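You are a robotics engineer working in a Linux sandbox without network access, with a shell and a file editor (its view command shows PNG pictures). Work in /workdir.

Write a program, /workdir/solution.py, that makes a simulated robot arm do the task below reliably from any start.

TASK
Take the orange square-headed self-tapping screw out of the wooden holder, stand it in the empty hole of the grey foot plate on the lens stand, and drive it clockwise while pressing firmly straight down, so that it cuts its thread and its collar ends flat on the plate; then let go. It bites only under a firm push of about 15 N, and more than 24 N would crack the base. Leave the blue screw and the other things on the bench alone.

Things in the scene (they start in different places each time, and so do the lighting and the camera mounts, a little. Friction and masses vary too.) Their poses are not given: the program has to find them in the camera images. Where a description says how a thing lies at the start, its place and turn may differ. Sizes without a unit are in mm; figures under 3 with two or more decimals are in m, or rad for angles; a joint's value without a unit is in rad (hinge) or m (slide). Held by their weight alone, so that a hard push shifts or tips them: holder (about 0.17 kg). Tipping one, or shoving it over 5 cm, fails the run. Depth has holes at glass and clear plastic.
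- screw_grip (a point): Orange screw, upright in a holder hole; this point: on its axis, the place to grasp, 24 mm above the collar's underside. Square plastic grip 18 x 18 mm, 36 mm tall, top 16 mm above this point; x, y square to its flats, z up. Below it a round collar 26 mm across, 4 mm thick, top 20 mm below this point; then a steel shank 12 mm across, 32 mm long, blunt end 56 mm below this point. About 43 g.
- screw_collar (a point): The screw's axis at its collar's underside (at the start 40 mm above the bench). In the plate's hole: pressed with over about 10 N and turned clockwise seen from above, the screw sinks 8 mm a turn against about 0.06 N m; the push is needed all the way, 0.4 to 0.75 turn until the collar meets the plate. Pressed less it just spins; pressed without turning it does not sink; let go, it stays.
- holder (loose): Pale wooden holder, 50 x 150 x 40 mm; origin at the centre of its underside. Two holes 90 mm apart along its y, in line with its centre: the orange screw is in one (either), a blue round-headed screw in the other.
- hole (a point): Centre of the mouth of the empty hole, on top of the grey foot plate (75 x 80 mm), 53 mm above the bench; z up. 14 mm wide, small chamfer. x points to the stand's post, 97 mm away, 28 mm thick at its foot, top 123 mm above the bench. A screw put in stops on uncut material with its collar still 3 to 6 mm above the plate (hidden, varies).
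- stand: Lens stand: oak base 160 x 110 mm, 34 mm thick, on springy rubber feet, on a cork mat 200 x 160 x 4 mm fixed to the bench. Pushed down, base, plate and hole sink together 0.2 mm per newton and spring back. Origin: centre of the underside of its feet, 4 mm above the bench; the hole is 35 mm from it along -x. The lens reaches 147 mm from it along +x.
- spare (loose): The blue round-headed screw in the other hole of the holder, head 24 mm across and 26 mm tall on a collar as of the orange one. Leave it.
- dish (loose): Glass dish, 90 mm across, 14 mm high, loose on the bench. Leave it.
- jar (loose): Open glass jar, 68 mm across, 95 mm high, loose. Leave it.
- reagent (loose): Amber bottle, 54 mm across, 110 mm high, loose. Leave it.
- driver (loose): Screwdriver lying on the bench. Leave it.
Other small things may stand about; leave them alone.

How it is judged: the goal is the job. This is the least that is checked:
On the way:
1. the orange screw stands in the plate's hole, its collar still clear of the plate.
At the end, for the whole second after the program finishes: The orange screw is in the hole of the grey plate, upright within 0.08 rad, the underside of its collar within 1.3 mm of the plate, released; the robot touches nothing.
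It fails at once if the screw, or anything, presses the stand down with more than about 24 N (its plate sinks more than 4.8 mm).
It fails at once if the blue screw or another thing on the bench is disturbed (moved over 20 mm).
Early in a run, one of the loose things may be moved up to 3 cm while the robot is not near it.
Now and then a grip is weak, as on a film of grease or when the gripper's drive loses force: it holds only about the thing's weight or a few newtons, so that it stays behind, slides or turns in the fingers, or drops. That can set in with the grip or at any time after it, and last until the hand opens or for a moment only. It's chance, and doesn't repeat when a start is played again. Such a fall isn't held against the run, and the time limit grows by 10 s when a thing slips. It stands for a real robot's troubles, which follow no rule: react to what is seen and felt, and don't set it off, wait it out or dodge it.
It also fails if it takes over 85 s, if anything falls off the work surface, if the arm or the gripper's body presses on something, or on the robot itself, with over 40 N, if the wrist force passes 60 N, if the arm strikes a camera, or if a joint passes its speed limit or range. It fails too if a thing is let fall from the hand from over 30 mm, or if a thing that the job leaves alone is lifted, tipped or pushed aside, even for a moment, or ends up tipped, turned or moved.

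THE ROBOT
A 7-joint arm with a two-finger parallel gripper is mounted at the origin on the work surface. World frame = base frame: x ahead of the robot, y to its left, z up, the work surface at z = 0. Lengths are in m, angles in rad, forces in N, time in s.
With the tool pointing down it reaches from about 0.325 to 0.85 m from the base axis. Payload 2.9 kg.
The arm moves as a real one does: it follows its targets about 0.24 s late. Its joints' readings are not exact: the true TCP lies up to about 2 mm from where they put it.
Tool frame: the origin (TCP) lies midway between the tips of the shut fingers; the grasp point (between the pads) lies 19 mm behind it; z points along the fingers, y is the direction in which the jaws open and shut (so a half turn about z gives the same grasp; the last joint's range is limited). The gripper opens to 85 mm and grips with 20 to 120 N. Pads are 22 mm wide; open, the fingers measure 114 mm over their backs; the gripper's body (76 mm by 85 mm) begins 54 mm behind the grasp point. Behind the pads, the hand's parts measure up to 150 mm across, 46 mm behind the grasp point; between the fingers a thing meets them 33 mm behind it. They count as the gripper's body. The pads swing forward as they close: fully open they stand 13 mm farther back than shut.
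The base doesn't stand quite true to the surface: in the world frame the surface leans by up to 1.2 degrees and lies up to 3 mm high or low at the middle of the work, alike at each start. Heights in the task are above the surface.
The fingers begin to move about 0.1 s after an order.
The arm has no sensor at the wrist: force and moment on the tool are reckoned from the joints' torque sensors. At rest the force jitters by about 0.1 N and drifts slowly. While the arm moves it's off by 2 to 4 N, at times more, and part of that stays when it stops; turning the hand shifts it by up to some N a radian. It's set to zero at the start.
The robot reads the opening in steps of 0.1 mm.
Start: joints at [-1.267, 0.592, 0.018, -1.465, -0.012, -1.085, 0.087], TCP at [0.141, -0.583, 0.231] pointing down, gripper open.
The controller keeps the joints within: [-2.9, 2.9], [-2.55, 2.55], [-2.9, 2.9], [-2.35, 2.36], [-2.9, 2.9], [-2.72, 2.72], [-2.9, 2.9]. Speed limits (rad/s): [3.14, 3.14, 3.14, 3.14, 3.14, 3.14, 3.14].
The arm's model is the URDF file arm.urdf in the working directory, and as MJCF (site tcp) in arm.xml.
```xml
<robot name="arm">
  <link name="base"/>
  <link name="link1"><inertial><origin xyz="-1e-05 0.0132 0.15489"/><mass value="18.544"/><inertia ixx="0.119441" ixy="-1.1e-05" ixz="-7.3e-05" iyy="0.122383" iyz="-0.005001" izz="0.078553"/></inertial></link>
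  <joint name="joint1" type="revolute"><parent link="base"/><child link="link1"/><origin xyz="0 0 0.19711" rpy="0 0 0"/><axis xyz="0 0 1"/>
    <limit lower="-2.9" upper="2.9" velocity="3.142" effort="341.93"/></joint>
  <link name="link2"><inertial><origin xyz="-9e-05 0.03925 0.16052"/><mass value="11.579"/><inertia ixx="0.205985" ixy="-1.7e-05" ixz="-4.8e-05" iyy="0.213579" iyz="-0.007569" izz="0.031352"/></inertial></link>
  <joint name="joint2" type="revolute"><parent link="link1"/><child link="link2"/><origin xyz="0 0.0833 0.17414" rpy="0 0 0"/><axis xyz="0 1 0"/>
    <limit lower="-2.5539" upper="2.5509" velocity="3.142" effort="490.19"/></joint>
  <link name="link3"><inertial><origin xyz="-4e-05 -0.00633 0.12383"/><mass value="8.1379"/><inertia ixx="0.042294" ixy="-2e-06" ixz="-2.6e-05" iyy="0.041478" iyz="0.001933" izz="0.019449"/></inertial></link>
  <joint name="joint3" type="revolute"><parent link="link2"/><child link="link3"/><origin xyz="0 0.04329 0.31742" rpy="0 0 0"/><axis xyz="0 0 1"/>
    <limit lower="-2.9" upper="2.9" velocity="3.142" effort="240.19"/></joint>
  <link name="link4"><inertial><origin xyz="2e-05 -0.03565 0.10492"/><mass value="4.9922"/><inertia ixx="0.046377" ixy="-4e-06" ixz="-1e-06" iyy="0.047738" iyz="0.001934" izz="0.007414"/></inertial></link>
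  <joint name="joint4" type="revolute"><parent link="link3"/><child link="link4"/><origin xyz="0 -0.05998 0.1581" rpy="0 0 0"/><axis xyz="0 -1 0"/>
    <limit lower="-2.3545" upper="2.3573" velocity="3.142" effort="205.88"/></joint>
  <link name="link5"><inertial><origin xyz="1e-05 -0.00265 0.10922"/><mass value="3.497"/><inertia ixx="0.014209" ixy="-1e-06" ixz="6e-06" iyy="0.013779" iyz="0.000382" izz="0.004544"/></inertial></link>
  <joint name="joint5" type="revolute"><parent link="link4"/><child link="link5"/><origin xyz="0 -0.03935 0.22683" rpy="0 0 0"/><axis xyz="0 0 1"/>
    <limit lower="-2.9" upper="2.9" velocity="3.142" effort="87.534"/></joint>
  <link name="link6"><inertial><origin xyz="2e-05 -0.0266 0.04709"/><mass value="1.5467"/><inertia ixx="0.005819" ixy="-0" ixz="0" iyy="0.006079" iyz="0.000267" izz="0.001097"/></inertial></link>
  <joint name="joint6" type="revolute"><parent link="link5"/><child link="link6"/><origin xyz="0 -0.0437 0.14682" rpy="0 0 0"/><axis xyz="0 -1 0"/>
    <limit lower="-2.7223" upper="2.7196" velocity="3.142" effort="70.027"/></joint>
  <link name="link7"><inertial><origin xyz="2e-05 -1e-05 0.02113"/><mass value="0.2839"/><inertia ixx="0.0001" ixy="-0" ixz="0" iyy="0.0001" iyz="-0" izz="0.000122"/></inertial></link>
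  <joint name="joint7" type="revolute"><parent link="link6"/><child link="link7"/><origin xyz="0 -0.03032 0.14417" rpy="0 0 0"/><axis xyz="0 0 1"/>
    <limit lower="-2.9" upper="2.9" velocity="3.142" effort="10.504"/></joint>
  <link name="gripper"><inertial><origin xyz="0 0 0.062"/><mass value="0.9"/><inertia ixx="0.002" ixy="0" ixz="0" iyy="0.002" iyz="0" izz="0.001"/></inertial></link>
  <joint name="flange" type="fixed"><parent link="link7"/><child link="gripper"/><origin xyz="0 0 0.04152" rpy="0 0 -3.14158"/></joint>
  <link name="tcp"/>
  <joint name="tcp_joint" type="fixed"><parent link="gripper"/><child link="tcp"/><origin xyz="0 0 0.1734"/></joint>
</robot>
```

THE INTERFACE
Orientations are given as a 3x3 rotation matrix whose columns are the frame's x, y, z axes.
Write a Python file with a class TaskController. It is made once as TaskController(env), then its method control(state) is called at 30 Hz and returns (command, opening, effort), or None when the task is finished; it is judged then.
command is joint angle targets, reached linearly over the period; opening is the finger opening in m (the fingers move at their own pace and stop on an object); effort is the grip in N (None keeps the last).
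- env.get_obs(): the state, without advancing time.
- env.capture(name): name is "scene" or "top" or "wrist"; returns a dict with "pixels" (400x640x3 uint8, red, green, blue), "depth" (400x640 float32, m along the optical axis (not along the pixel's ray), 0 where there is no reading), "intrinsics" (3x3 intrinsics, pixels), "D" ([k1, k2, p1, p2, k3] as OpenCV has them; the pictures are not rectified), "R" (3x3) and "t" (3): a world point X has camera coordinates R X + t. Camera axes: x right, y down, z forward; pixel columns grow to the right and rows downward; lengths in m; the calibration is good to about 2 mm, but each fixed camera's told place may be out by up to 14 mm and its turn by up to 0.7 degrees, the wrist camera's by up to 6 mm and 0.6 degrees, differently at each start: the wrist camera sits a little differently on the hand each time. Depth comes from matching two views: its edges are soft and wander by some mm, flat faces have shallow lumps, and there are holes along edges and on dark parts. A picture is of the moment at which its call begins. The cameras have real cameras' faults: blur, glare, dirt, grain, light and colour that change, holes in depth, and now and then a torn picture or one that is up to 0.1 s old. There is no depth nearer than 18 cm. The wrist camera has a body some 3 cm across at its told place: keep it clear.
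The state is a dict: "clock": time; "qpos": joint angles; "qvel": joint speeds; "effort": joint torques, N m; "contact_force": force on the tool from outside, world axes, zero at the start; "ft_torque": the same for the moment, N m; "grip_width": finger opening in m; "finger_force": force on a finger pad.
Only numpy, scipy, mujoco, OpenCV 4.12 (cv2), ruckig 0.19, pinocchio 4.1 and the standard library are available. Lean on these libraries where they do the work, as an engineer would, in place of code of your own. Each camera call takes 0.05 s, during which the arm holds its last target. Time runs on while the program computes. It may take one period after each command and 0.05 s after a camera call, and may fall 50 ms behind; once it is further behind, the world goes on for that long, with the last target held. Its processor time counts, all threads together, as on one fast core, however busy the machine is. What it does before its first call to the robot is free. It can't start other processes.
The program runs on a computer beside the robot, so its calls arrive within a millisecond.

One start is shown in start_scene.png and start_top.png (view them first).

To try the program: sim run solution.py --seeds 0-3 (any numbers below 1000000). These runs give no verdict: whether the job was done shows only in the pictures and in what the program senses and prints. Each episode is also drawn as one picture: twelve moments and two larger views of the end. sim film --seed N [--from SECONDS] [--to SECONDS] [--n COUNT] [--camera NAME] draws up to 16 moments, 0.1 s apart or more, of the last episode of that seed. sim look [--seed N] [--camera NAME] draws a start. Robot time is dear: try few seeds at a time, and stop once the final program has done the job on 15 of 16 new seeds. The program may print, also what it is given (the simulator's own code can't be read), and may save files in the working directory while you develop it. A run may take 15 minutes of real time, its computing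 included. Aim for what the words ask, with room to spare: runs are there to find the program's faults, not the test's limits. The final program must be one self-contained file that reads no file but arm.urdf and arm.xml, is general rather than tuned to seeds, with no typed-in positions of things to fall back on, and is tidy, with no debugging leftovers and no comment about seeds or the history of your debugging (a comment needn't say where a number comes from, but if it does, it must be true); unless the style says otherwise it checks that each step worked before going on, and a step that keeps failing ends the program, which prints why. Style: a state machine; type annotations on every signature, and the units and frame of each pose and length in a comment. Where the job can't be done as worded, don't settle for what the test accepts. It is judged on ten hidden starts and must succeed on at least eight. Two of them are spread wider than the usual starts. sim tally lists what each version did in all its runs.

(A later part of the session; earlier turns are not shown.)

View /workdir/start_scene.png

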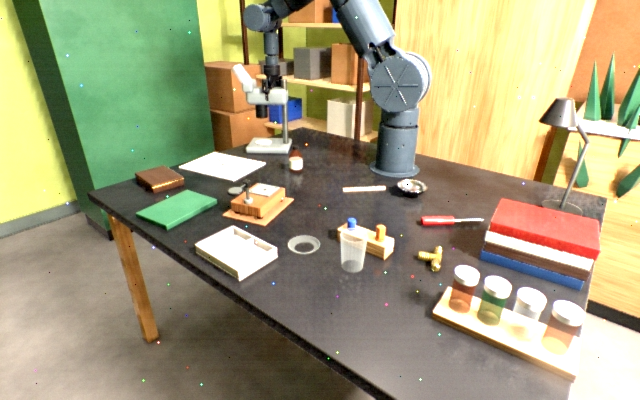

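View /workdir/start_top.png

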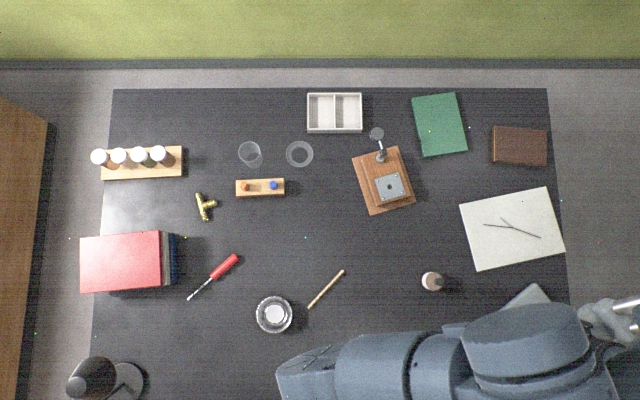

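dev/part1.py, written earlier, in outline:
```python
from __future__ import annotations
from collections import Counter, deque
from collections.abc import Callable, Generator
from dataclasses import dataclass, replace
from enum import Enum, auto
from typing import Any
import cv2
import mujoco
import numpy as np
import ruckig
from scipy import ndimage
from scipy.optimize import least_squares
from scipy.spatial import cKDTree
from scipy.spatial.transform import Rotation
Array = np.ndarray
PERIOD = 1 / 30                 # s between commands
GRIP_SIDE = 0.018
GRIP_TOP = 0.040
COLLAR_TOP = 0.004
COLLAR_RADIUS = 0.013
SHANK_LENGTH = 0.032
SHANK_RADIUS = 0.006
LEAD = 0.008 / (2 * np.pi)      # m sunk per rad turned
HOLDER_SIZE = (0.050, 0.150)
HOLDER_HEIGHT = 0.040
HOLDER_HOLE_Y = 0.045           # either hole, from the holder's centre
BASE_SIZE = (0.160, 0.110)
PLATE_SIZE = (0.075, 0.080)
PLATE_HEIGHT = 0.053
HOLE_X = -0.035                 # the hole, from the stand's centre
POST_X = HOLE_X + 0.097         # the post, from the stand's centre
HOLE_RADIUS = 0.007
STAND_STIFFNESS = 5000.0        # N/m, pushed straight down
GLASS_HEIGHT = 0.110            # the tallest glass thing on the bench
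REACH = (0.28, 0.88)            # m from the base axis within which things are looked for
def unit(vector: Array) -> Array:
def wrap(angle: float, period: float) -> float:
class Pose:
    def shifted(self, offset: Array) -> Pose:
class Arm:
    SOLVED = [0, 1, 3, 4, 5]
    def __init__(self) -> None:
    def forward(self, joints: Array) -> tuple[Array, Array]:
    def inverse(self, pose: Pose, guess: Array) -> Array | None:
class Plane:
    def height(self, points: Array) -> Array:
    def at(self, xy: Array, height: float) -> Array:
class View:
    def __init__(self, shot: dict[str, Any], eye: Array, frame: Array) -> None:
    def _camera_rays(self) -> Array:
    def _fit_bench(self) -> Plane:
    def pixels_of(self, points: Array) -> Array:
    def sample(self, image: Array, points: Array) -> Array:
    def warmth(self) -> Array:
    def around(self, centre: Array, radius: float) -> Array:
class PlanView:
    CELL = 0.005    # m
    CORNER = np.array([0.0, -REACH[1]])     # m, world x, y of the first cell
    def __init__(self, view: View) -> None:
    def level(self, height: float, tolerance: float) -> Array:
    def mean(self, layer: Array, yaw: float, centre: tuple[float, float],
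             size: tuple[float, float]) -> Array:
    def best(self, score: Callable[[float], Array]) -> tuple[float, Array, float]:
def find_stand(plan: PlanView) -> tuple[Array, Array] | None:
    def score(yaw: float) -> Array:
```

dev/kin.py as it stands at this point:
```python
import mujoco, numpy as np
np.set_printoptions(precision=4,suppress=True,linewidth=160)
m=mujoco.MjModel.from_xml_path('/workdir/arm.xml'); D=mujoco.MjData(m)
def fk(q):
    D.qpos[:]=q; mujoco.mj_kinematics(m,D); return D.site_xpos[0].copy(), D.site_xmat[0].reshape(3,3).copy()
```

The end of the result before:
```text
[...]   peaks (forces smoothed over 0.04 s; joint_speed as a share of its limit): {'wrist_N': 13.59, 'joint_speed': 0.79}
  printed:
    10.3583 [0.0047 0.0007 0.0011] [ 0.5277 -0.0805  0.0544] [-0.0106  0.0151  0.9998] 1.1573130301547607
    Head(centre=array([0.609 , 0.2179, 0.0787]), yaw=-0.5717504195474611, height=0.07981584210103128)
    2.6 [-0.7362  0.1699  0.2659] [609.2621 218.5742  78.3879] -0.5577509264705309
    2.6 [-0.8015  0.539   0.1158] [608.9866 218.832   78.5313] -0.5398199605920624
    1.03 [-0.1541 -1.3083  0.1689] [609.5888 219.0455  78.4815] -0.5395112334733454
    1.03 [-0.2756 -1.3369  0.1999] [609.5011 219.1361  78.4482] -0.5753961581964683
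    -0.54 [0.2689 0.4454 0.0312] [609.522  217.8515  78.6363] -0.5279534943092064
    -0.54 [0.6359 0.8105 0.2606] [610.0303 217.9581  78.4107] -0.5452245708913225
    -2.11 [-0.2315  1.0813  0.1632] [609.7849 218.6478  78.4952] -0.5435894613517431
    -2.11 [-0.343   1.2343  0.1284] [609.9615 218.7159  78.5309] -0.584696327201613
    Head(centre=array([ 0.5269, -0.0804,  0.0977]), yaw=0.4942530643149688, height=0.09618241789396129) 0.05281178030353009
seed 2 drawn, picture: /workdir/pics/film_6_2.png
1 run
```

```bash
cd /workdir/dev; cat > t4.py <<'E'
import os,pickle,time,sys; os.chdir('/workdir')
from part1 import *
np.set_printoptions(precision=2,suppress=True,linewidth=160)
log,pics,e,f=pickle.load(open(f'data/p2_{sys.argv[1]}.pkl','rb'));arm=Arm()
for l in [l for l in log if l['tag']][::5]:
    print(l['tag'],'%.2f'%l['clock'],arm.forward(l['qpos'])[0]*1e3,'%.2f'%(arm.forward(l['cmd'])[0][2]*1e3),'%.2f %.2f'%(l['qpos'][6],l['cmd'][6]),l['contact_force'],l['ft_torque'],'%.2f'%l['effort'][6],'%.1f %.1f'%(l['grip_width']*1e3,l['finger_force']))
im=[cv2.resize(c['pixels'][170:330,240:400,::-1],None,fx=2.5,fy=2.5,interpolation=cv2.INTER_CUBIC) for c in pics[-8:]]
cv2.imwrite('/tmp/a.png',np.vstack([np.hstack(im[:4]),np.hstack(im[4:])]))
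E
python3 t4.py 0
```

View /tmp/a.png

```text
desc 22.79 [608.52 218.49 133.68] 133.58 -2.11 -2.11 [-1.58 -0.96  0.3 ] [ 0.07 -0.07  0.05] -0.77 40.0 0.0
desc 22.96 [608.59 218.46 133.55] 122.90 -2.11 -2.11 [-2.18 -0.86  0.65] [ 0.05 -0.05  0.08] -0.75 40.0 0.0
desc 23.12 [608.81 218.74 128.  ] 106.42 -2.11 -2.11 [-2.6  -1.2   1.77] [ 0.15 -0.16  0.1 ] -0.20 40.0 0.0
desc 23.29 [608.78 218.5  114.59] 89.95 -2.11 -2.11 [-2.99 -0.13  1.62] [ 0.11 -0.18  0.18] 1.12 40.0 0.0
desc 23.46 [608.76 218.62  98.72] 73.47 -2.11 -2.10 [-2.93 -1.34  1.08] [ 0.14 -0.16  0.1 ] 0.94 40.0 0.0
desc 23.62 [609.14 218.88  82.84] 56.99 -2.11 -2.10 [-2.36  0.06  0.09] [ 0.03 -0.1   0.15] 0.96 40.0 0.0
desc 23.79 [609.52 218.91  66.63] 44.76 -2.10 -2.10 [-3.51 -1.11  1.4 ] [ 0.18 -0.17  0.13] 0.97 40.0 0.0
desc 23.96 [609.34 217.91  51.52] 44.50 -2.10 -2.10 [-1.8   0.26  1.12] [ 0.11 -0.15  0.13] 0.92 40.0 0.0
desc 24.12 [609.63 217.91  45.98] 44.50 -2.10 -2.10 [-1.49  0.57  1.43] [ 0.12 -0.13  0.1 ] 0.92 40.0 0.0
desc 24.29 [610.67 217.42  45.92] 44.50 -2.10 -2.10 [-1.25  0.24  1.51] [ 0.1  -0.11  0.08] 0.90 40.0 0.0
desc 24.46 [610.5  217.33  45.3 ] 44.50 -2.10 -2.10 [-0.99 -0.05  1.38] [ 0.08 -0.1   0.08] 0.87 40.0 0.0
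desc 24.62 [610.27 217.33  44.81] 44.50 -2.10 -2.10 [-0.9  -0.25  1.64] [ 0.12 -0.12  0.04] 0.87 40.0 0.0
desc 24.79 [610.2  217.39  44.67] 44.50 -2.10 -2.10 [-1.17 -0.37  1.63] [ 0.14 -0.11  0.05] 0.86 40.0 0.0
desc 24.96 [610.17 217.39  44.63] 44.50 -2.10 -2.10 [-1.04 -0.54  1.57] [ 0.16 -0.12  0.03] 0.87 40.0 0.0
desc 25.12 [610.17 217.36  44.62] 44.50 -2.10 -2.10 [-0.96 -0.42  1.45] [ 0.15 -0.11  0.03] 0.84 40.0 0.0
close 25.34 [610.16 217.36  44.6 ] 44.50 -2.10 -2.10 [-0.97 -0.6   1.11] [ 0.11 -0.09  0.03] 0.84 40.0 0.0
close 25.51 [610.16 217.33  44.6 ] 44.50 -2.10 -2.10 [-1.21 -0.51  1.25] [ 0.11 -0.11  0.03] 0.85 21.7 0.0
lift 25.68 [610.29 217.37  44.72] 44.57 -2.10 -2.10 [-1.24 -0.46  3.34] [ 0.24 -0.14  0.03] 0.82 17.3 48.8
lift 25.89 [610.29 217.37  44.72] 57.62 -2.10 -2.10 [-1.06 -0.49  2.59] [ 0.15 -0.09  0.02] 0.84 17.3 48.8
lift 26.06 [610.1  217.36  44.81] 82.34 -2.10 -2.10 [ 0.01 -0.08 -0.32] [ 0.14 -0.17  0.04] 0.85 17.3 48.7
lift 26.23 [605.51 214.64  61.81] 107.09 -2.10 -2.10 [-2.04 -0.94 -1.28] [ 0.13 -0.13  0.07] 0.88 17.3 48.9
lift 26.39 [609.43 215.5   92.06] 131.80 -2.10 -2.10 [-3.52 -1.03 -1.18] [ 0.02 -0.12  0.17] 0.99 17.3 48.9
lift 26.56 [610.22 216.39 117.59] 144.42 -2.10 -2.10 [-2.88 -3.11 -2.07] [ 0.05 -0.01  0.01] 0.83 17.3 48.9
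lift 26.73 [610.79 216.94 136.94] 144.48 -2.10 -2.10 [-2.96 -3.31 -0.58] [ 0.06 -0.09  0.04] 0.86 17.3 48.9
lift 26.89 [609.22 218.43 142.2 ] 144.48 -2.10 -2.10 [-3.06 -2.68  0.34] [ 0.18 -0.14  0.05] 0.89 17.3 48.9
lift 27.06 [608.52 218.59 142.8 ] 144.48 -2.10 -2.10 [-2.98 -2.59 -0.1 ] [ 0.16 -0.13  0.04] 0.88 17.3 48.9
lift 27.23 [608.59 219.69 143.66] 144.48 -2.10 -2.10 [-2.7  -2.2  -0.35] [ 0.15 -0.11  0.06] 0.85 17.3 48.9
lift 27.39 [608.79 219.65 144.21] 144.48 -2.10 -2.10 [-3.23 -2.28 -0.4 ] [ 0.11 -0.14  0.08] 0.86 17.3 48.9
carry 27.61 [608.82 219.76 144.36] 144.55 -2.10 -2.11 [-3.24 -2.6   0.07] [ 0.16 -0.15  0.08] 0.88 17.3 48.9
carry 27.77 [609.05 219.82 145.38] 145.13 -2.10 -2.18 [-2.84 -2.33 -0.33] [ 0.14 -0.13  0.07] -0.83 17.3 48.9
carry 27.94 [601.45 202.49 146.03] 145.91 -2.15 -2.28 [-2.72  1.03 -1.54] [ 0.05 -0.11  0.17] -0.78 17.3 48.9
carry 28.11 [592.08 162.36 147.73] 146.69 -2.22 -2.37 [-1.33  0.28 -0.4 ] [ 0.05 -0.05  0.07] -0.92 17.3 48.9
carry 28.27 [580.76 116.22 149.48] 147.48 -2.31 -2.47 [-2.28 -1.63 -0.07] [ 0.1  -0.11  0.08] -0.91 17.3 48.9
carry 28.44 [568.38  68.42 150.6 ] 148.26 -2.41 -2.57 [-0.38 -0.42 -1.35] [0.   0.02 0.01] -0.96 17.3 48.9
carry 28.61 [555.7   20.25 151.59] 149.01 -2.50 -2.66 [-1.78 -0.09 -1.17] [-0.05 -0.07  0.14] -0.82 17.3 48.9
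carry 28.77 [542.87 -26.93 152.43] 149.34 -2.60 -2.70 [-2.05 -0.65  0.33] [ 0.04 -0.11  0.11] -0.80 17.3 48.9
carry 28.94 [533.16 -60.69 153.07] 147.39 -2.66 -2.70 [-2.57 -0.7  -0.65] [-0.1  -0.02  0.15] -0.67 17.3 48.9
carry 29.11 [529.69 -73.07 151.06] 126.59 -2.69 -2.70 [-1.73 -1.65 -1.07] [ 0.02 -0.    0.05] -0.77 17.3 48.8
carry 29.27 [531.55 -76.76 143.93] 104.05 -2.70 -2.70 [-2.61 -1.72  0.05] [ 0.04 -0.12  0.13] -0.69 17.3 48.8
carry 29.44 [527.78 -77.67 118.09] 100.36 -2.70 -2.70 [-3.04 -1.14  1.23] [ 0.21 -0.2   0.15] -0.67 17.3 48.9
carry 29.61 [525.7  -78.25 102.93] 100.36 -2.70 -2.70 [-2.83 -0.62 -0.44] [ 0.09 -0.11  0.16] -0.65 17.3 48.9
carry 29.77 [527.54 -79.18 101.82] 100.36 -2.70 -2.70 [-3.04 -1.07 -0.11] [ 0.09 -0.15  0.15] -0.66 17.3 48.9
carry 29.94 [527.81 -79.49 101.65] 100.36 -2.70 -2.70 [-3.28 -1.3  -0.09] [ 0.1  -0.13  0.14] -0.66 17.3 48.9
carry 30.11 [527.64 -79.61 100.98] 100.36 -2.70 -2.70 [-2.82 -1.23 -0.25] [ 0.09 -0.13  0.15] -0.68 17.3 48.9
ins 30.27 [527.14 -79.66 100.15] 98.83 -2.70 -2.70 [-2.76 -1.02 -0.13] [ 0.08 -0.13  0.16] -0.71 17.3 48.9
ins 30.49 [527.53 -79.72 100.16] 98.83 -2.70 -2.70 [-2.86 -1.2  -0.23] [ 0.09 -0.12  0.15] -0.67 17.3 48.9
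ins 30.66 [527.49 -79.72  99.07] 97.71 -2.70 -2.70 [-3.15 -1.23 -0.44] [ 0.09 -0.1   0.14] -0.62 17.3 48.9
ins 30.82 [527.02 -79.66  98.13] 96.77 -2.70 -2.70 [-2.51 -1.28 -0.44] [ 0.06 -0.06  0.1 ] -0.70 17.3 48.9
ins 30.99 [526.98 -79.61  97.23] 95.88 -2.70 -2.70 [-2.37 -1.85 -0.34] [ 0.1  -0.1   0.09] -0.73 17.3 48.9
ins 31.16 [527.24 -79.6   96.32] 94.96 -2.70 -2.70 [-2.41 -1.67 -0.36] [ 0.1  -0.1   0.09] -0.74 17.3 48.9
ins 31.32 [527.6  -79.83  95.59] 94.22 -2.70 -2.70 [-2.06 -1.54 -0.5 ] [ 0.07 -0.07  0.09] -0.72 17.3 48.9
ins 31.49 [527.9  -79.89  94.87] 93.47 -2.70 -2.70 [-1.61 -1.31 -0.49] [ 0.07 -0.08  0.06] -0.77 17.3 48.9
ins 31.66 [526.86 -79.82  93.73] 92.31 -2.70 -2.70 [-2.07 -0.87 -0.57] [ 0.04 -0.07  0.1 ] -0.71 17.3 48.9
ins 31.82 [527.22 -79.8   92.83] 91.39 -2.70 -2.70 [-1.81 -0.54 -0.87] [ 0.01 -0.06  0.11] -0.74 17.3 48.9
ins 31.99 [527.5  -79.78  92.  ] 90.54 -2.70 -2.70 [-2.22 -0.42 -1.  ] [ 0.01 -0.06  0.13] -0.69 17.3 48.9
ins 32.16 [527.76 -79.8   91.21] 89.77 -2.70 -2.70 [-2.28 -0.55 -0.83] [-0.07 -0.02  0.13] -0.71 17.3 48.9
ins 32.33 [527.44 -79.84  90.26] 88.90 -2.70 -2.70 [-1.16 -1.37 -0.24] [-0.24 -0.25  0.1 ] -0.70 17.3 49.0
ins 32.49 [527.29 -80.3   89.43] 88.04 -2.70 -2.70 [-2.33 -1.   -0.51] [-0.04 -0.26  0.17] -0.66 17.3 49.0
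ins 32.66 [527.42 -80.33  88.67] 87.50 -2.70 -2.70 [-2.53 -1.4   0.57] [-0.1  -0.15  0.15] -0.66 17.3 49.0
ins 32.83 [527.69 -80.4   87.95] 86.58 -2.70 -2.70 [-2.33 -2.02 -0.43] [-0.29 -0.24  0.16] -0.70 17.3 48.9
ins 32.99 [527.4  -80.5   87.02] 85.74 -2.70 -2.70 [-1.15 -2.81  0.29] [-0.47 -0.55  0.15] -0.65 17.3 49.0
ins 33.16 [527.44 -80.5   86.3 ] 85.04 -2.70 -2.70 [-1.32 -3.26  0.34] [-0.54 -0.59  0.17] -0.65 17.3 49.0
ins 33.33 [527.51 -80.49  85.57] 84.35 -2.70 -2.70 [-1.45 -3.36  0.45] [-0.55 -0.55  0.18] -0.66 17.3 49.0
ins 33.49 [527.62 -80.47  84.88] 83.60 -2.70 -2.70 [-1.86 -3.3   0.16] [-0.59 -0.49  0.2 ] -0.61 17.3 49.0
ins 33.66 [527.37 -80.65  84.01] 82.82 -2.70 -2.70 [-0.66 -3.43  0.67] [-0.5  -0.77  0.17] -0.63 17.3 49.0
ins 33.83 [527.39 -80.67  83.33] 82.18 -2.70 -2.70 [-0.49 -3.34  0.88] [-0.51 -0.75  0.16] -0.65 17.3 49.0
ins 33.99 [527.44 -80.66  82.64] 81.42 -2.70 -2.70 [-0.56 -4.12  0.55] [-0.52 -0.68  0.14] -0.69 17.3 49.0
ins 34.16 [527.51 -80.64  81.94] 80.67 -2.70 -2.70 [-0.78 -4.04  0.1 ] [-0.55 -0.59  0.11] -0.67 17.3 49.0
ins 34.33 [527.66 -80.59  81.24] 79.95 -2.70 -2.70 [-0.56 -3.75  0.15] [-0.48 -0.52  0.1 ] -0.72 17.3 49.0
ins 34.49 [527.42 -80.68  80.39] 79.13 -2.70 -2.70 [ 0.96 -4.95  0.29] [-0.79 -0.82  0.08] -0.72 17.3 49.0
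ins 34.66 [527.46 -80.68  79.64] 78.35 -2.70 -2.70 [ 0.48 -4.68  0.13] [-0.81 -0.82  0.11] -0.70 17.3 49.0
ins 34.83 [527.52 -80.66  78.89] 77.56 -2.70 -2.70 [ 0.22 -4.93 -0.07] [-0.81 -0.75  0.12] -0.70 17.3 49.0
ins 34.99 [527.66 -80.61  78.13] 76.80 -2.70 -2.70 [-0.35 -4.81  0.09] [-0.73 -0.71  0.13] -0.66 17.3 49.0
ins 35.16 [527.44 -80.71  77.25] 75.91 -2.70 -2.70 [ 0.94 -5.86 -0.01] [-0.96 -1.    0.13] -0.67 17.3 49.1
ins 35.33 [527.48 -80.69  76.48] 75.19 -2.70 -2.70 [ 1.6  -5.92  0.11] [-1.05 -0.96  0.09] -0.70 17.3 49.1
ins 35.49 [527.51 -80.68  75.7 ] 74.40 -2.70 -2.70 [ 1.53 -6.37  0.25] [-1.07 -0.97  0.08] -0.70 17.3 49.1
ins 35.66 [527.54 -80.68  74.9 ] 73.57 -2.70 -2.70 [ 1.9  -6.54 -0.06] [-1.11 -0.96  0.04] -0.77 17.3 49.1
ins 35.83 [527.59 -80.66  74.1 ] 72.83 -2.70 -2.70 [ 2.53 -6.3   0.4 ] [-1.14 -0.97  0.04] -0.78 17.3 49.1
ins 35.99 [527.63 -80.64  73.31] 71.99 -2.70 -2.70 [ 2.8  -6.4   0.12] [-1.17 -0.97  0.02] -0.78 17.3 49.1
ins 36.16 [527.67 -80.64  72.53] 71.22 -2.70 -2.70 [ 2.1  -6.11  0.01] [-1.23 -1.    0.08] -0.70 17.3 49.1
ins 36.33 [527.7  -80.63  71.75] 70.47 -2.70 -2.70 [ 2.12 -6.25  0.24] [-1.26 -1.01  0.09] -0.70 17.3 49.1
ins 36.49 [527.72 -80.63  70.99] 69.76 -2.70 -2.70 [ 1.47 -6.6   0.51] [-1.28 -1.05  0.12] -0.68 17.3 49.1
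ins 36.66 [527.74 -80.64  70.24] 68.99 -2.70 -2.70 [ 1.67 -7.18  0.5 ] [-1.31 -1.04  0.09] -0.68 17.3 49.1
ins 36.83 [527.76 -80.63  69.5 ] 67.02 -2.70 -2.70 [ 1.95 -7.26  0.57] [-1.37 -1.04  0.07] -0.71 17.3 49.1
ins 37.04 [527.81 -80.65  68.39] 65.97 -2.70 -2.70 [ 1.95 -6.92  0.83] [-1.25 -0.98  0.07] -0.71 17.3 49.1
ins 37.21 [527.78 -80.72  66.8 ] 64.33 -2.70 -2.70 [ 2.36 -6.17  0.6 ] [-1.22 -1.02  0.07] -0.70 17.3 49.1
ins 37.38 [527.84 -80.71  65.33] 62.93 -2.70 -2.70 [ 2.45 -5.72  1.03] [-1.29 -1.03  0.09] -0.68 17.3 49.1
ins 37.54 [527.88 -80.71  63.88] 61.54 -2.70 -2.70 [ 2.24 -6.12  1.59] [-1.36 -1.05  0.11] -0.69 17.3 49.1
ins 37.71 [527.94 -80.73  62.74] 61.19 -2.70 -2.70 [ 1.87 -6.06  6.62] [-1.24 -0.84  0.08] -0.74 17.3 49.6
ins 37.88 [527.96 -80.74  62.08] 61.03 -2.70 -2.70 [ 1.45 -6.13  9.33] [-1.19 -0.72  0.06] -0.75 17.3 49.9
ins 38.04 [528.   -80.76  61.79] 60.94 -2.70 -2.70 [ 0.96 -4.83 10.23] [-0.93 -0.62  0.06] -0.73 17.3 50.2
ins 38.21 [528.   -80.78  61.67] 60.85 -2.70 -2.70 [ 0.88 -4.34 10.57] [-0.8  -0.59  0.05] -0.73 17.3 50.3
ins 38.38 [528.   -80.78  61.59] 60.84 -2.70 -2.70 [ 0.78 -4.57 10.99] [-0.83 -0.57  0.06] -0.77 17.3 50.4
ins 38.54 [528.01 -80.78  61.55] 60.83 -2.70 -2.70 [ 0.78 -4.53 11.15] [-0.82 -0.56  0.05] -0.72 17.3 50.4
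ins 38.71 [528.01 -80.78  61.53] 60.83 -2.70 -2.70 [ 0.69 -4.59 11.23] [-0.83 -0.57  0.04] -0.73 17.3 50.4
turn 38.88 [528.01 -80.78  61.53] 60.81 -2.70 -2.68 [ 0.81 -4.55 11.33] [-0.82 -0.56  0.06] -0.74 17.3 50.4
turn 39.09 [527.99 -80.79  61.53] 60.63 -2.69 -2.58 [ 0.55 -4.69 10.69] [-0.86 -0.56  0.11] 1.01 17.3 50.4
turn 39.26 [527.97 -80.84  61.52] 60.51 -2.63 -2.48 [-0.43 -4.8  10.41] [-0.97 -0.56  0.17] 1.15 17.3 50.5
turn 39.42 [527.97 -80.87  61.52] 60.49 -2.54 -2.38 [ 0.13 -7.13 10.28] [-0.92 -0.58  0.05] 1.04 17.3 50.4
turn 39.59 [527.94 -80.92  61.51] 60.13 -2.45 -2.28 [-0.44 -7.12  8.56] [-1.11 -0.53  0.06] 1.08 17.3 50.4
turn 39.76 [527.89 -80.97  61.49] 60.18 -2.35 -2.18 [-0.91 -6.57  8.83] [-1.21 -0.52  0.12] 1.09 17.3 50.3
turn 39.92 [527.81 -81.03  61.49] 60.06 -2.25 -2.08 [-1.66 -5.17  8.32] [-1.36 -0.45  0.22] 1.22 17.3 50.3
turn 40.09 [527.74 -81.08  61.48] 60.10 -2.15 -1.98 [-1.3  -6.21  8.46] [-1.41 -0.36  0.13] 1.14 17.3 50.3
turn 40.26 [527.67 -81.11  61.47] 60.30 -2.05 -1.88 [-0.62 -7.52  9.96] [-1.36 -0.36 -0.  ] 0.97 17.3 50.4
turn 40.42 [527.6  -81.14  61.46] 60.13 -1.95 -1.78 [-0.41 -6.64  9.02] [-1.47 -0.23  0.03] 1.04 17.3 50.3
turn 40.59 [527.54 -81.16  61.45] 60.12 -1.85 -1.68 [-2.22 -5.67  8.58] [-1.53 -0.2   0.13] 1.12 17.3 50.3
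turn 40.76 [527.48 -81.18  61.44] 60.12 -1.75 -1.58 [-2.46 -5.15  8.91] [-1.55 -0.14  0.14] 1.11 17.3 50.3
turn 40.92 [527.41 -81.18  61.43] 60.11 -1.65 -1.48 [-2.   -4.36  8.55] [-1.58 -0.03  0.2 ] 1.17 17.3 50.3
turn 41.09 [527.34 -81.18  61.41] 60.13 -1.55 -1.38 [-1.48 -6.17  9.44] [-1.5  -0.02  0.02] 1.04 17.3 50.3
turn 41.26 [527.29 -81.17  61.39] 60.30 -1.45 -1.28 [-1.68 -5.63  9.95] [-1.51  0.02  0.07] 1.02 17.3 50.3
turn 41.42 [527.23 -81.15  61.38] 60.09 -1.35 -1.18 [-1.97 -6.05  8.91] [-1.44  0.14  0.01] 0.98 17.3 50.3
turn 41.59 [527.19 -81.13  61.37] 60.02 -1.25 -1.08 [-1.57 -5.04  8.24] [-1.41  0.26  0.07] 1.06 17.3 50.4
turn 41.76 [527.16 -81.1   61.24] 60.19 -1.15 -0.98 [-3.3  -4.61 10.8 ] [-1.37  0.11  0.01] 1.01 17.3 50.5
turn 41.92 [527.06 -81.07  60.78] 59.96 -1.05 -0.88 [-2.87 -4.13 11.74] [-1.31 -0.    0.01] 0.99 17.3 50.7
turn 42.09 [527.01 -81.04  60.73] 60.08 -0.95 -0.78 [-2.29 -3.6  12.73] [-1.3   0.03  0.04] 1.02 17.3 50.7
turn 42.26 [526.96 -80.98  60.7 ] 60.15 -0.85 -0.68 [-2.32 -4.18 13.57] [-1.22  0.04 -0.02] 0.96 17.3 50.8
turn 42.42 [526.92 -80.93  60.68] 60.29 -0.75 -0.58 [-0.98 -3.69 14.11] [-1.16  0.12  0.04] 1.03 17.3 50.8
turn 42.59 [526.88 -80.86  60.66] 60.43 -0.65 -0.48 [-1.08 -3.33 15.19] [-1.13  0.14  0.07] 1.03 17.3 50.8
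turn 42.76 [526.87 -80.79  60.65] 60.15 -0.55 -0.38 [-1.98 -3.   13.42] [-0.89  0.21 -0.  ] 0.99 17.3 50.8
turn 42.92 [526.86 -80.71  60.63] 60.14 -0.45 -0.28 [-3.25 -3.26 13.51] [-0.74  0.16 -0.12] 0.86 17.3 50.9
turn 43.09 [526.86 -80.63  60.62] 60.10 -0.35 -0.18 [-2.61 -2.3  13.59] [-0.64  0.22 -0.05] 0.92 17.3 50.8
turn 43.26 [526.88 -80.55  60.61] 59.83 -0.25 -0.08 [-2.07 -1.88 11.86] [-0.37  0.25 -0.03] 0.94 17.3 50.8
turn 43.42 [526.89 -80.47  60.6 ] 60.02 -0.15 0.02 [-0.28 -0.06 12.7 ] [-0.37  0.3   0.12] 1.09 17.3 50.8
turn 43.59 [526.91 -80.39  60.59] 60.16 -0.05 0.12 [-0.64  0.66 14.04] [-0.35  0.28  0.07] 1.05 17.3 50.8
turn 43.76 [526.93 -80.31  60.58] 60.26 0.05 0.22 [-0.31  0.54 14.85] [-0.24  0.3   0.09] 1.05 17.3 50.8
turn 43.92 [526.96 -80.23  60.58] 60.07 0.15 0.32 [-0.42  0.7  13.  ] [0.02 0.24 0.08] 1.05 17.3 50.8
turn 44.09 [527.01 -80.17  60.57] 59.90 0.25 0.42 [ 0.44 -0.03 12.17] [0.21 0.21 0.15] 1.11 17.3 50.8
turn 44.26 [527.05 -80.12  60.57] 59.86 0.35 0.52 [-0.14  0.9  12.18] [0.27 0.12 0.08] 1.06 17.3 50.8
turn 44.42 [527.1  -80.09  60.58] 60.00 0.45 0.62 [-1.2   0.96 13.21] [0.25 0.07 0.04] 1.02 17.3 50.8
turn 44.59 [527.15 -80.07  60.59] 60.02 0.55 0.72 [-0.48  1.41 13.33] [0.26 0.05 0.04] 1.01 17.3 50.8
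turn 44.76 [527.2  -80.05  60.59] 60.02 0.65 0.82 [-0.32  1.51 13.07] [ 0.29 -0.02  0.03] 0.97 17.3 50.8
turn 44.92 [527.26 -80.05  60.61] 60.12 0.75 0.92 [-0.77  0.95 13.42] [ 0.28 -0.05  0.04] 1.01 17.3 50.8
turn 45.09 [527.3  -80.04  60.62] 60.11 0.85 1.02 [ 0.26  1.49 13.32] [ 0.29 -0.08  0.05] 1.01 17.3 50.8
turn 45.26 [527.34 -80.05  60.62] 60.07 0.95 1.12 [-0.16  0.97 13.21] [ 0.28 -0.13  0.04] 1.02 17.3 50.8
turn 45.42 [527.38 -80.06  60.64] 59.97 1.05 1.22 [ 0.89  1.21 12.62] [ 0.26 -0.17  0.07] 1.06 17.3 50.8
turn 45.59 [527.42 -80.07  60.65] 59.96 1.15 1.32 [ 1.69 -0.09 12.22] [ 0.28 -0.17  0.15] 1.09 17.3 50.8
turn 45.76 [527.45 -80.08  60.65] 59.92 1.25 1.42 [ 2.02 -0.43 12.34] [ 0.27 -0.19  0.19] 1.17 17.3 50.8
turn 45.92 [527.48 -80.1   60.66] 59.97 1.35 1.52 [ 1.06  0.36 12.3 ] [ 0.2  -0.29  0.09] 1.05 17.3 50.8
turn 46.09 [527.5  -80.11  60.67] 59.95 1.45 1.62 [ 2.21 -1.21 12.32] [ 0.23 -0.27  0.21] 1.20 17.3 50.8
turn 46.26 [527.51 -80.13  60.67] 59.96 1.55 1.72 [ 1.91 -1.14 12.33] [ 0.18 -0.29  0.18] 1.15 17.3 50.8
turn 46.42 [527.53 -80.15  60.68] 60.05 1.65 1.82 [ 1.66  0.51 12.71] [ 0.08 -0.32  0.04] 0.99 17.3 50.8
turn 46.59 [527.55 -80.17  60.69] 59.80 1.75 1.92 [ 0.71 -0.49 11.03] [ 0.03 -0.47  0.11] 1.07 17.3 50.8
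turn 46.76 [527.56 -80.19  60.69] 59.87 1.85 2.02 [ 0.51 -0.18 11.79] [-0.   -0.44  0.1 ] 1.06 17.3 50.8
turn 46.92 [527.57 -80.21  60.7 ] 60.04 1.95 2.12 [ 1.77 -1.76 12.55] [ 0.04 -0.36  0.15] 1.12 17.3 50.8
turn 47.09 [527.58 -80.24  60.71] 59.98 2.05 2.22 [ 0.99 -1.98 11.98] [-0.   -0.43  0.19] 1.15 17.3 50.8
turn 47.26 [527.58 -80.26  60.71] 59.92 2.15 2.32 [ 0.42 -2.31 11.85] [-0.03 -0.45  0.21] 1.17 17.3 50.8
turn 47.42 [527.57 -80.29  60.72] 60.11 2.25 2.42 [ 1.03 -3.28 13.16] [ 0.01 -0.36  0.21] 1.19 17.3 50.8
turn 47.59 [527.56 -80.32  60.72] 60.09 2.35 2.52 [ 0.46 -3.01 12.77] [-0.08 -0.39  0.21] 1.19 17.3 50.8
turn 47.76 [527.54 -80.34  60.72] 60.06 2.45 2.62 [-0.11 -2.3  12.87] [-0.14 -0.37  0.2 ] 1.16 17.3 50.8
turn 47.92 [527.59 -80.4   60.74] 60.07 2.55 2.72 [ 1.34 -1.27 12.63] [-0.31 -0.38  0.07] 1.01 17.3 50.8
stop 48.09 [527.63 -80.46  60.76] 60.00 2.65 2.61 [ 1.48 -2.56 12.58] [-0.36 -0.43  0.09] 0.62 17.3 50.8
stop 48.26 [527.63 -80.43  60.75] 60.00 2.65 2.61 [ 2.07 -2.28 11.57] [-0.39 -0.45 -0.01] -0.87 17.3 50.7
stop 48.42 [527.62 -80.42  60.75] 60.00 2.62 2.61 [ 2.29 -2.32 12.06] [-0.32 -0.42 -0.02] -0.85 17.3 50.7
unload 48.64 [527.63 -80.41  60.75] 60.53 2.62 2.61 [ 2.05 -2.76 12.23] [-0.27 -0.42  0.01] -0.79 17.3 50.7
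unload 48.81 [527.62 -80.41  60.75] 61.78 2.61 2.61 [ 2.1  -2.57 12.22] [-0.29 -0.42 -0.  ] -0.82 17.3 50.7
unload 48.98 [527.62 -80.41  60.74] 62.98 2.61 2.61 [ 2.12 -2.54 12.09] [-0.29 -0.41 -0.  ] -0.81 17.3 50.7
unload 49.14 [527.62 -80.4   60.75] 63.00 2.61 2.61 [ 2.08 -2.54 12.14] [-0.3  -0.41 -0.  ] -0.84 17.3 50.7
unload 49.31 [527.62 -80.41  60.74] 63.00 2.61 2.61 [ 2.21 -2.4  12.18] [-0.3  -0.41  0.  ] -0.86 17.3 50.7
unload 49.48 [527.62 -80.4   60.74] 63.00 2.61 2.61 [ 2.02 -2.49 12.17] [-0.29 -0.42  0.  ] -0.83 17.3 50.7
unload 49.64 [527.62 -80.4   60.74] 63.00 2.61 2.61 [ 2.2  -2.56 12.12] [-0.29 -0.42 -0.  ] -0.80 17.3 50.7
unload 49.81 [527.62 -80.4   60.75] 63.00 2.61 2.61 [ 2.1  -2.56 11.99] [-0.29 -0.41 -0.01] -0.82 17.3 50.7
unload 49.98 [527.62 -80.4   60.75] 63.00 2.61 2.61 [ 2.05 -2.47 12.07] [-0.29 -0.41  0.  ] -0.80 17.3 50.7
unload 50.14 [527.62 -80.4   60.74] 63.00 2.61 2.61 [ 2.14 -2.53 12.  ] [-0.31 -0.4   0.  ] -0.84 17.3 50.7
unload 50.31 [527.62 -80.4   60.75] 63.00 2.61 2.61 [ 2.05 -2.35 12.22] [-0.29 -0.41  0.  ] -0.79 17.3 50.7
open 50.48 [527.62 -80.4   60.75] 63.00 2.61 2.61 [ 2.1  -2.5  12.08] [-0.3  -0.41  0.  ] -0.82 17.3 50.7
open 50.64 [526.43 -79.88  59.93] 63.00 2.61 2.61 [ 0.55 -1.27 -0.47] [0.06 0.02 0.01] -0.82 39.5 0.0
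open 50.81 [526.48 -79.88  59.96] 63.07 2.61 2.61 [ 0.7  -1.18 -0.6 ] [ 0.04  0.01 -0.  ] -0.91 40.0 0.0
open 50.98 [526.47 -79.88  59.96] 77.40 2.61 2.61 [ 0.52 -0.94 -0.44] [ 0.05  0.01 -0.01] -0.90 40.0 0.0
open 51.14 [524.09 -80.02  66.12] 109.97 2.61 2.61 [ 0.18  0.17 -2.5 ] [-0.08 -0.03 -0.02] -0.94 40.0 0.0
open 51.31 [522.57 -81.    91.13] 141.98 2.61 2.61 [-1.42 -0.86 -2.44] [-0.1  -0.16  0.14] -0.82 40.0 0.0
open 51.48 [524.24 -82.11 122.74] 152.98 2.61 2.61 [ 0.42 -2.54  1.62] [0.22 0.05 0.03] -0.93 40.0 0.0
open 51.64 [525.49 -81.13 145.17] 152.98 2.61 2.61 [-1.38 -1.48  1.21] [ 0.11 -0.03  0.12] -0.84 40.0 0.0
open 51.81 [525.66 -79.75 150.26] 152.98 2.61 2.61 [-2.2  -1.82 -0.85] [ 0.03 -0.11  0.22] -0.77 40.0 0.0
open 51.98 [525.51 -79.31 150.85] 152.98 2.61 2.61 [-2.08 -1.59 -0.54] [ 0.05 -0.1   0.2 ] -0.82 40.0 0.0
open 52.14 [526.05 -79.17 152.02] 152.98 2.61 2.61 [-0.87 -1.28 -0.16] [ 0.04 -0.04  0.1 ] -0.62 40.0 0.0
open 52.31 [526.59 -79.1  152.99] 152.98 2.61 2.61 [-1.08 -1.05 -0.32] [ 0.04 -0.05  0.11] -0.44 40.0 0.0
```

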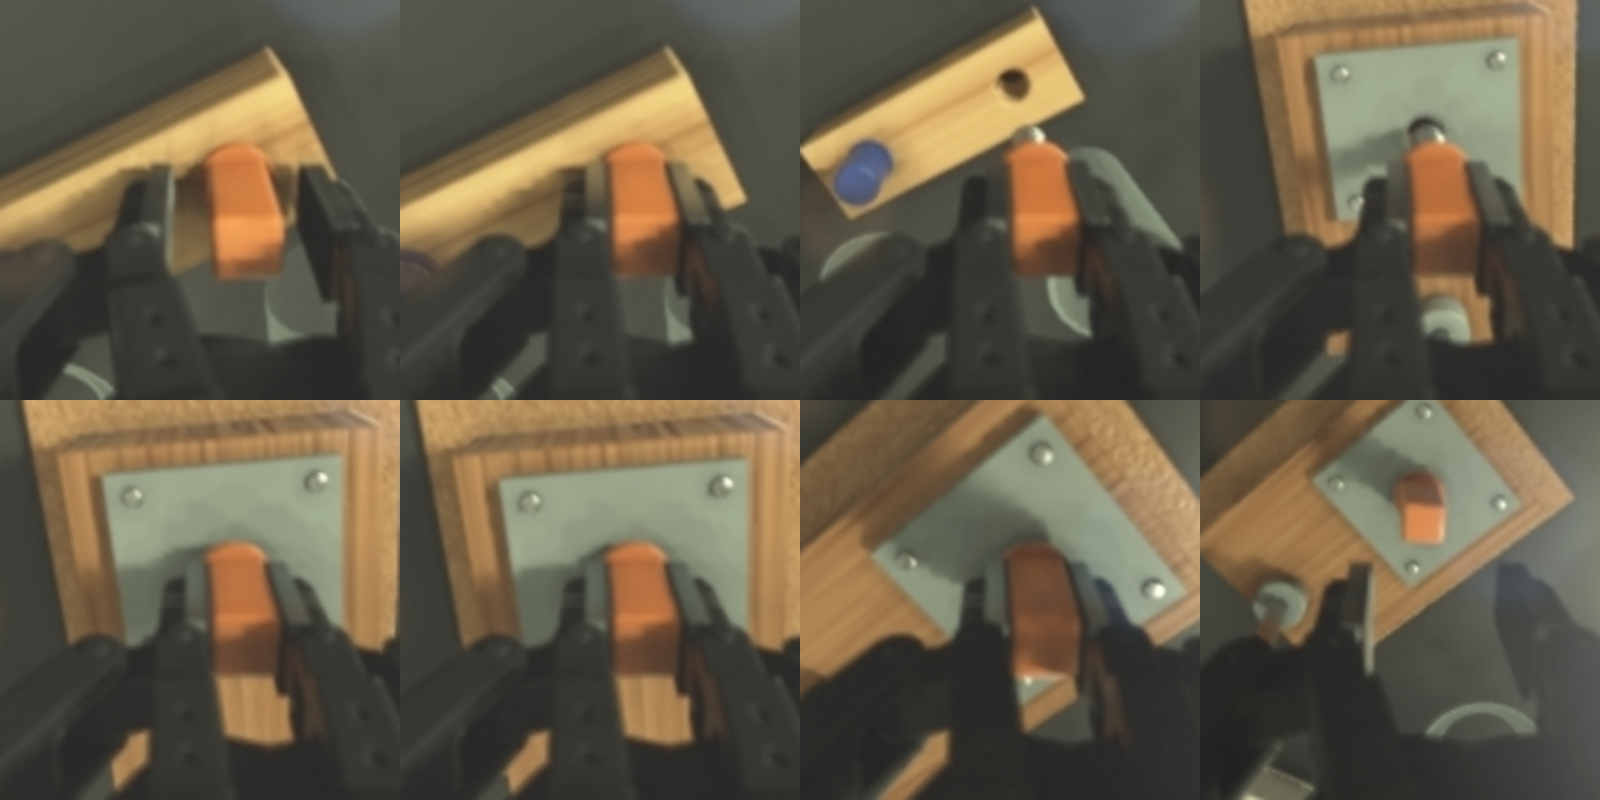

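```bash
cd /workdir/dev; cat > t5.py <<'E'
from kin import *
import pickle
np.set_printoptions(precision=2,suppress=True,linewidth=180)
log,pics,e,f=pickle.load(open(f'../data/p2_0.pkl','rb'))
J=np.zeros((3,7))
for l in log:
    t=l['clock']
    if 25.5<t<26.45 or ((37.5<t<42.4 or 48.3<t<51) and int(t*30)%4==0):
        D.qpos[:]=l['qpos'];D.qvel[:]=0;mujoco.mj_forward(m,D)
        i=[0,1,3,5]
        print(l['tag'],'%.2f'%t,'q',((l['qpos']-[0,.8,0,-1.7,0,-.6,0])*1e3)[i],'err',((l['cmd']-l['qpos'])*1e3)[i],'tau',(l['effort']-D.qfrc_bias)[i],'%.1f'%l['contact_force'][2])
mujoco.mj_jacSite(m,D,J,None,0);print(J)
E
python3 t5.py
```

```text
close 25.51 q [ 413.63  103.8   256.88 -191.92] err [ 0.42 -0.   -0.    0.01] tau [ -7.92  45.91 -16.03   6.99] 1.3
close 25.54 q [ 413.66  103.75  257.05 -192.16] err [ 0.39  0.04 -0.17  0.25] tau [ -7.6   46.   -16.06   7.  ] 14.2
close 25.57 q [ 413.69  103.46  257.15 -191.77] err [ 0.37  0.34 -0.27 -0.15] tau [ -7.46  45.89 -16.11   6.95] 1.2
close 25.61 q [ 413.69  103.6   256.91 -191.89] err [ 0.37  0.2  -0.03 -0.03] tau [ -7.19  45.85 -16.01   7.  ] 0.9
close 25.64 q [ 413.65  103.7   257.15 -191.95] err [ 0.41  0.1  -0.27  0.04] tau [ -6.97  45.85 -16.02   6.97] 1.4
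lift 25.68 q [ 413.64  103.67  257.   -191.86] err [ 0.41  0.02 -0.11 -0.17] tau [ -6.51  45.8  -15.94   6.99] 3.3
lift 25.76 q [ 413.66  103.67  257.01 -191.88] err [ 0.42 -0.74 -0.02 -1.02] tau [ -5.85  45.79 -15.95   6.99] 2.6
lift 25.79 q [ 413.64  103.67  257.02 -191.89] err [ 0.47 -2.8   0.24 -3.33] tau [ -5.57  45.65 -15.96   6.98] 2.5
lift 25.82 q [ 413.66  103.67  257.02 -191.9 ] err [ 0.53 -6.74  0.8  -7.81] tau [ -5.31  45.01 -15.94   6.94] 2.6
lift 25.86 q [ 413.66  103.67  257.01 -191.88] err [  0.64 -12.39   1.66 -14.33] tau [ -5.02  42.28 -15.85   6.68] 2.5
lift 25.89 q [ 413.65  103.67  257.01 -191.89] err [  0.78 -19.1    2.8  -22.17] tau [ -4.64  35.33 -15.57   6.14] 2.6
lift 25.93 q [ 413.65  103.67  257.02 -191.88] err [  0.93 -26.2    4.15 -30.62] tau [ -4.14  21.58 -15.01   4.76] 2.7
lift 25.96 q [ 413.66  103.67  257.01 -191.88] err [  1.07 -33.27   5.65 -39.18] tau [ -3.54  -0.29 -13.97   2.43] 2.5
lift 25.99 q [ 413.65  103.67  257.02 -191.88] err [  1.21 -40.28   7.28 -47.81] tau [ -2.85 -30.51 -12.35  -1.14] 2.5
lift 26.02 q [ 413.65  103.66  257.01 -191.89] err [  1.36 -47.21   9.06 -56.52] tau [ -2.03 -64.27 -10.1   -6.  ] 2.5
lift 26.06 q [ 413.58  103.41  256.79 -192.26] err [  1.58 -53.83  11.2  -64.92] tau [ -1.2  -82.88  -7.04 -10.3 ] -0.3
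lift 26.09 q [ 413.49  102.    256.34 -196.58] err [  1.82 -59.23  13.7  -69.46] tau [  0.15 -93.7   -3.05 -10.37] -1.6
lift 26.12 q [ 413.5    98.43  256.03 -204.39] err [  1.94 -62.4   16.2  -70.57] tau [  2.09 -97.29   2.08  -8.62] -2.2
lift 26.16 q [ 413.54   92.6   256.25 -213.4 ] err [  2.05 -63.24  18.29 -70.55] tau [  3.26 -91.81   8.14  -7.14] -1.4
lift 26.19 q [ 413.58   85.23  256.64 -222.11] err [  2.16 -62.47  20.38 -70.89] tau [  4.09 -80.33  15.11  -6.89] -0.8
lift 26.23 q [ 413.61   77.04  256.76 -230.31] err [  2.27 -60.81  22.86 -71.82] tau [  5.29 -67.63  21.62  -7.33] -1.3
lift 26.26 q [ 413.67   68.62  257.18 -238.71] err [  2.36 -58.83  25.19 -72.61] tau [  6.67 -57.78  23.45  -7.35] -2.2
lift 26.29 q [ 413.67   60.18  259.01 -247.37] err [  2.5  -56.77  26.24 -73.21] tau [  7.95 -52.38  23.54  -7.06] -3.4
lift 26.32 q [ 413.65   51.67  261.93 -256.12] err [  2.67 -54.57  26.34 -73.78] tau [  9.69 -48.27  21.82  -6.99] -2.5
lift 26.36 q [ 413.64   43.33  265.35 -264.98] err [  2.83 -52.45  26.09 -74.31] tau [ 11.03 -44.05  19.19  -7.21] -1.5
lift 26.39 q [ 413.65   35.46  268.92 -273.85] err [  2.96 -50.7   25.79 -74.82] tau [ 12.87 -41.4   17.95  -7.24] -1.2
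lift 26.43 q [ 413.67   28.19  272.3  -282.85] err [  3.08 -49.02  25.58 -74.58] tau [ 15.31 -40.94  17.02  -7.42] -1.3
ins 37.61 q [ -68.18  -86.91 -128.31   11.7 ] err [ 0.49  3.49 -0.76  3.11] tau [ 17.26  46.44 -18.79   5.73] 3.9
ins 37.74 q [ -68.17  -85.36 -128.44   13.4 ] err [ 0.48  2.42 -0.72  1.97] tau [ 17.17  46.96 -19.14   5.82] 7.2
ins 37.88 q [ -68.16  -84.48 -128.53   14.4 ] err [ 0.46  1.73 -0.66  1.19] tau [ 17.27  48.36 -19.34   5.99] 9.3
ins 38.01 q [ -68.03  -84.01 -128.66   14.88] err [ 0.33  1.37 -0.55  0.84] tau [ 17.12  48.89 -19.18   6.14] 10.4
ins 38.14 q [ -68.    -83.79 -128.72   15.17] err [ 0.3   1.3  -0.5   0.71] tau [ 17.24  49.24 -19.19   6.18] 10.5
ins 38.27 q [ -68.03  -83.66 -128.75   15.34] err [ 0.33  1.23 -0.48  0.61] tau [ 17.27  49.42 -19.24   6.23] 10.8
ins 38.41 q [ -68.04  -83.56 -128.76   15.46] err [ 0.34  1.15 -0.48  0.52] tau [ 17.24  49.47 -19.2    6.23] 11.0
ins 38.54 q [ -68.03  -83.51 -128.78   15.52] err [ 0.32  1.12 -0.47  0.48] tau [ 17.24  49.58 -19.21   6.25] 11.1
ins 38.67 q [ -68.03  -83.49 -128.77   15.55] err [ 0.33  1.09 -0.47  0.44] tau [ 17.22  49.6  -19.21   6.26] 11.2
ins 38.81 q [ -68.03  -83.47 -128.77   15.57] err [ 0.33  1.06 -0.47  0.41] tau [ 17.19  49.64 -19.25   6.27] 11.2
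turn 38.96 q [ -68.03  -83.48 -128.78   15.57] err [ 0.32  1.15 -0.48  0.51] tau [ 17.16  49.69 -19.22   6.23] 11.3
turn 39.09 q [ -68.03  -83.47 -128.79   15.56] err [ 0.33  1.44 -0.51  0.86] tau [ 17.25  49.85 -19.05   6.35] 10.7
turn 39.23 q [ -68.05  -83.46 -128.8    15.53] err [ 0.34  1.58 -0.52  1.06] tau [ 17.29  51.22 -18.98   6.58] 10.5
turn 39.36 q [ -68.07  -83.45 -128.8    15.55] err [ 0.36  1.78 -0.55  1.28] tau [ 17.94  52.58 -18.91   6.85] 10.5
turn 39.49 q [ -68.09  -83.43 -128.82   15.56] err [ 0.38  2.16 -0.6   1.73] tau [ 18.01  52.76 -18.87   7.05] 8.6
turn 39.62 q [ -68.12  -83.42 -128.82   15.55] err [ 0.4   2.2  -0.6   1.81] tau [ 17.81  55.22 -18.76   7.4 ] 8.9
turn 39.76 q [ -68.14  -83.39 -128.85   15.52] err [ 0.42  2.17 -0.57  1.83] tau [ 17.58  56.49 -18.79   7.71] 8.8
turn 39.89 q [ -68.17  -83.39 -128.9    15.46] err [ 0.45  2.44 -0.57  2.21] tau [ 16.72  56.24 -18.54   7.87] 7.9
turn 40.02 q [ -68.2   -83.38 -128.94   15.39] err [ 0.48  2.13 -0.48  1.92] tau [ 17.17  57.77 -18.5    8.05] 9.0
turn 40.16 q [ -68.22  -83.37 -128.97   15.33] err [ 0.5   2.18 -0.46  2.06] tau [ 17.78  57.58 -19.23   7.82] 9.0
turn 40.29 q [ -68.23  -83.37 -129.01   15.26] err [ 0.52  1.92 -0.38  1.82] tau [ 17.46  57.73 -19.66   7.69] 9.5
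turn 40.42 q [ -68.24  -83.36 -129.05   15.21] err [ 0.52  2.23 -0.39  2.25] tau [ 17.01  56.64 -19.41   7.62] 9.0
turn 40.56 q [ -68.25  -83.36 -129.08   15.15] err [ 0.52  2.28 -0.36  2.37] tau [ 16.52  57.12 -18.7    7.87] 8.8
turn 40.69 q [ -68.26  -83.35 -129.12   15.08] err [ 0.54  2.26 -0.32  2.42] tau [ 16.16  57.28 -18.3    8.11] 8.6
turn 40.83 q [ -68.27  -83.34 -129.16   15.02] err [ 0.55  2.21 -0.28  2.44] tau [ 16.    57.68 -18.87   7.95] 9.0
turn 40.96 q [ -68.27  -83.34 -129.19   14.96] err [ 0.54  2.37 -0.27  2.68] tau [ 15.79  57.27 -19.16   7.86] 8.2
turn 41.09 q [ -68.27  -83.33 -129.24   14.9 ] err [ 0.55  2.2  -0.2   2.56] tau [ 16.8   58.63 -19.65   7.8 ] 9.4
turn 41.23 q [ -68.26  -83.33 -129.27   14.83] err [ 0.55  1.91 -0.13  2.29] tau [ 16.27  58.31 -19.67   7.76] 10.2
turn 41.36 q [ -68.25  -83.33 -129.31   14.78] err [ 0.53  2.23 -0.14  2.71] tau [ 16.59  56.32 -19.2    7.72] 8.6
turn 41.49 q [ -68.24  -83.32 -129.34   14.73] err [ 0.52  2.3  -0.11  2.85] tau [ 16.52  57.37 -19.3    7.77] 8.8
turn 41.62 q [ -68.23  -83.32 -129.36   14.69] err [ 0.51  2.4  -0.11  3.01] tau [ 16.6   57.97 -19.39   7.85] 8.8
turn 41.76 q [ -68.18  -83.05 -129.27   14.68] err [ 0.46  1.8  -0.15  2.65] tau [ 16.43  49.58 -19.04   8.04] 10.8
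turn 41.89 q [ -68.17  -82.12 -129.09   14.89] err [ 0.44  1.34 -0.41  2.98] tau [ 16.79  47.55 -19.03   8.05] 11.7
turn 42.02 q [ -68.16  -82.06 -129.11   14.84] err [ 0.44  1.16 -0.37  2.89] tau [ 15.99  49.23 -19.16   8.17] 12.1
turn 42.16 q [ -68.16  -81.99 -129.13   14.79] err [ 0.44  0.85 -0.31  2.66] tau [ 16.32  49.54 -19.65   8.08] 13.2
turn 42.29 q [ -68.13  -82.   -129.16   14.74] err [ 0.41  0.64 -0.24  2.45] tau [ 16.37  49.37 -19.99   7.86] 14.3
stop 48.42 q [ -67.82  -82.07 -128.73   15.48] err [ 0.1   1.17 -0.75  2.24] tau [ 17.25  49.19 -20.48   7.71] 12.1
unload 48.67 q [ -67.82  -82.07 -128.73   15.47] err [ 0.12 -0.24 -0.53  0.62] tau [ 17.46  48.74 -20.38   7.76] 12.1
unload 48.81 q [ -67.82  -82.07 -128.74   15.47] err [ 0.15 -2.03 -0.23 -1.46] tau [ 17.5   41.95 -20.04   6.97] 12.2
unload 48.94 q [ -67.82  -82.07 -128.74   15.48] err [ 0.17 -3.83  0.06 -3.54] tau [ 17.58  31.25 -19.39   5.48] 12.2
unload 49.08 q [ -67.82  -82.07 -128.73   15.48] err [ 0.18 -4.21  0.12 -3.99] tau [ 17.7   19.79 -18.63   3.65] 12.1
unload 49.21 q [ -67.82  -82.07 -128.73   15.48] err [ 0.17 -4.22  0.12 -3.99] tau [ 17.72  14.24 -18.14   2.38] 12.1
unload 49.34 q [ -67.82  -82.07 -128.73   15.47] err [ 0.18 -4.21  0.12 -3.99] tau [ 17.77  12.44 -17.96   1.85] 12.1
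unload 49.48 q [ -67.82  -82.07 -128.74   15.47] err [ 0.18 -4.22  0.12 -3.99] tau [ 17.76  11.83 -17.9    1.64] 12.2
unload 49.61 q [ -67.81  -82.08 -128.74   15.48] err [ 0.17 -4.21  0.12 -3.99] tau [ 17.76  11.67 -17.91   1.57] 12.2
unload 49.74 q [ -67.82  -82.07 -128.73   15.47] err [ 0.17 -4.22  0.12 -3.99] tau [ 17.74  11.59 -17.9    1.53] 12.1
unload 49.88 q [ -67.82  -82.07 -128.73   15.48] err [ 0.18 -4.21  0.11 -3.99] tau [ 17.75  11.52 -17.88   1.52] 12.0
unload 50.01 q [ -67.82  -82.07 -128.72   15.48] err [ 0.18 -4.21  0.11 -4.  ] tau [ 17.77  11.55 -17.88   1.52] 12.2
unload 50.14 q [ -67.82  -82.07 -128.73   15.48] err [ 0.18 -4.22  0.12 -3.99] tau [ 17.75  11.57 -17.88   1.54] 12.0
unload 50.27 q [ -67.82  -82.07 -128.73   15.48] err [ 0.17 -4.21  0.12 -4.  ] tau [ 17.73  11.52 -17.88   1.54] 12.1
open 50.41 q [ -67.82  -82.07 -128.73   15.47] err [ 0.18 -4.22  0.12 -3.99] tau [ 17.74  11.55 -17.9    1.53] 12.1
open 50.54 q [ -67.64  -81.49 -129.76   15.02] err [ 0.   -4.8   1.15 -3.53] tau [ 17.64  11.68 -17.99   1.52] 7.1
open 50.67 q [ -67.89  -81.18 -129.75   14.94] err [ 0.25 -5.11  1.14 -3.46] tau [ 17.73  -1.61 -16.61   0.26] -0.5
open 50.81 q [ -67.67  -81.18 -129.82   14.92] err [ 0.04 -5.24  1.23 -3.59] tau [ 17.65 -20.66 -14.71  -1.61] -0.6
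open 50.94 q [ -67.63  -81.19 -129.85   14.91] err [  0.24 -21.01   4.1  -22.18] tau [ 17.59 -43.92 -12.57  -3.74] -0.6
[[ 0.08 -0.31  0.17  0.67 -0.06  0.36  0.  ]
 [ 0.53  0.02  0.59 -0.04  0.2  -0.    0.  ]
 [ 0.   -0.53 -0.11  0.21 -0.04  0.   -0.  ]]
```

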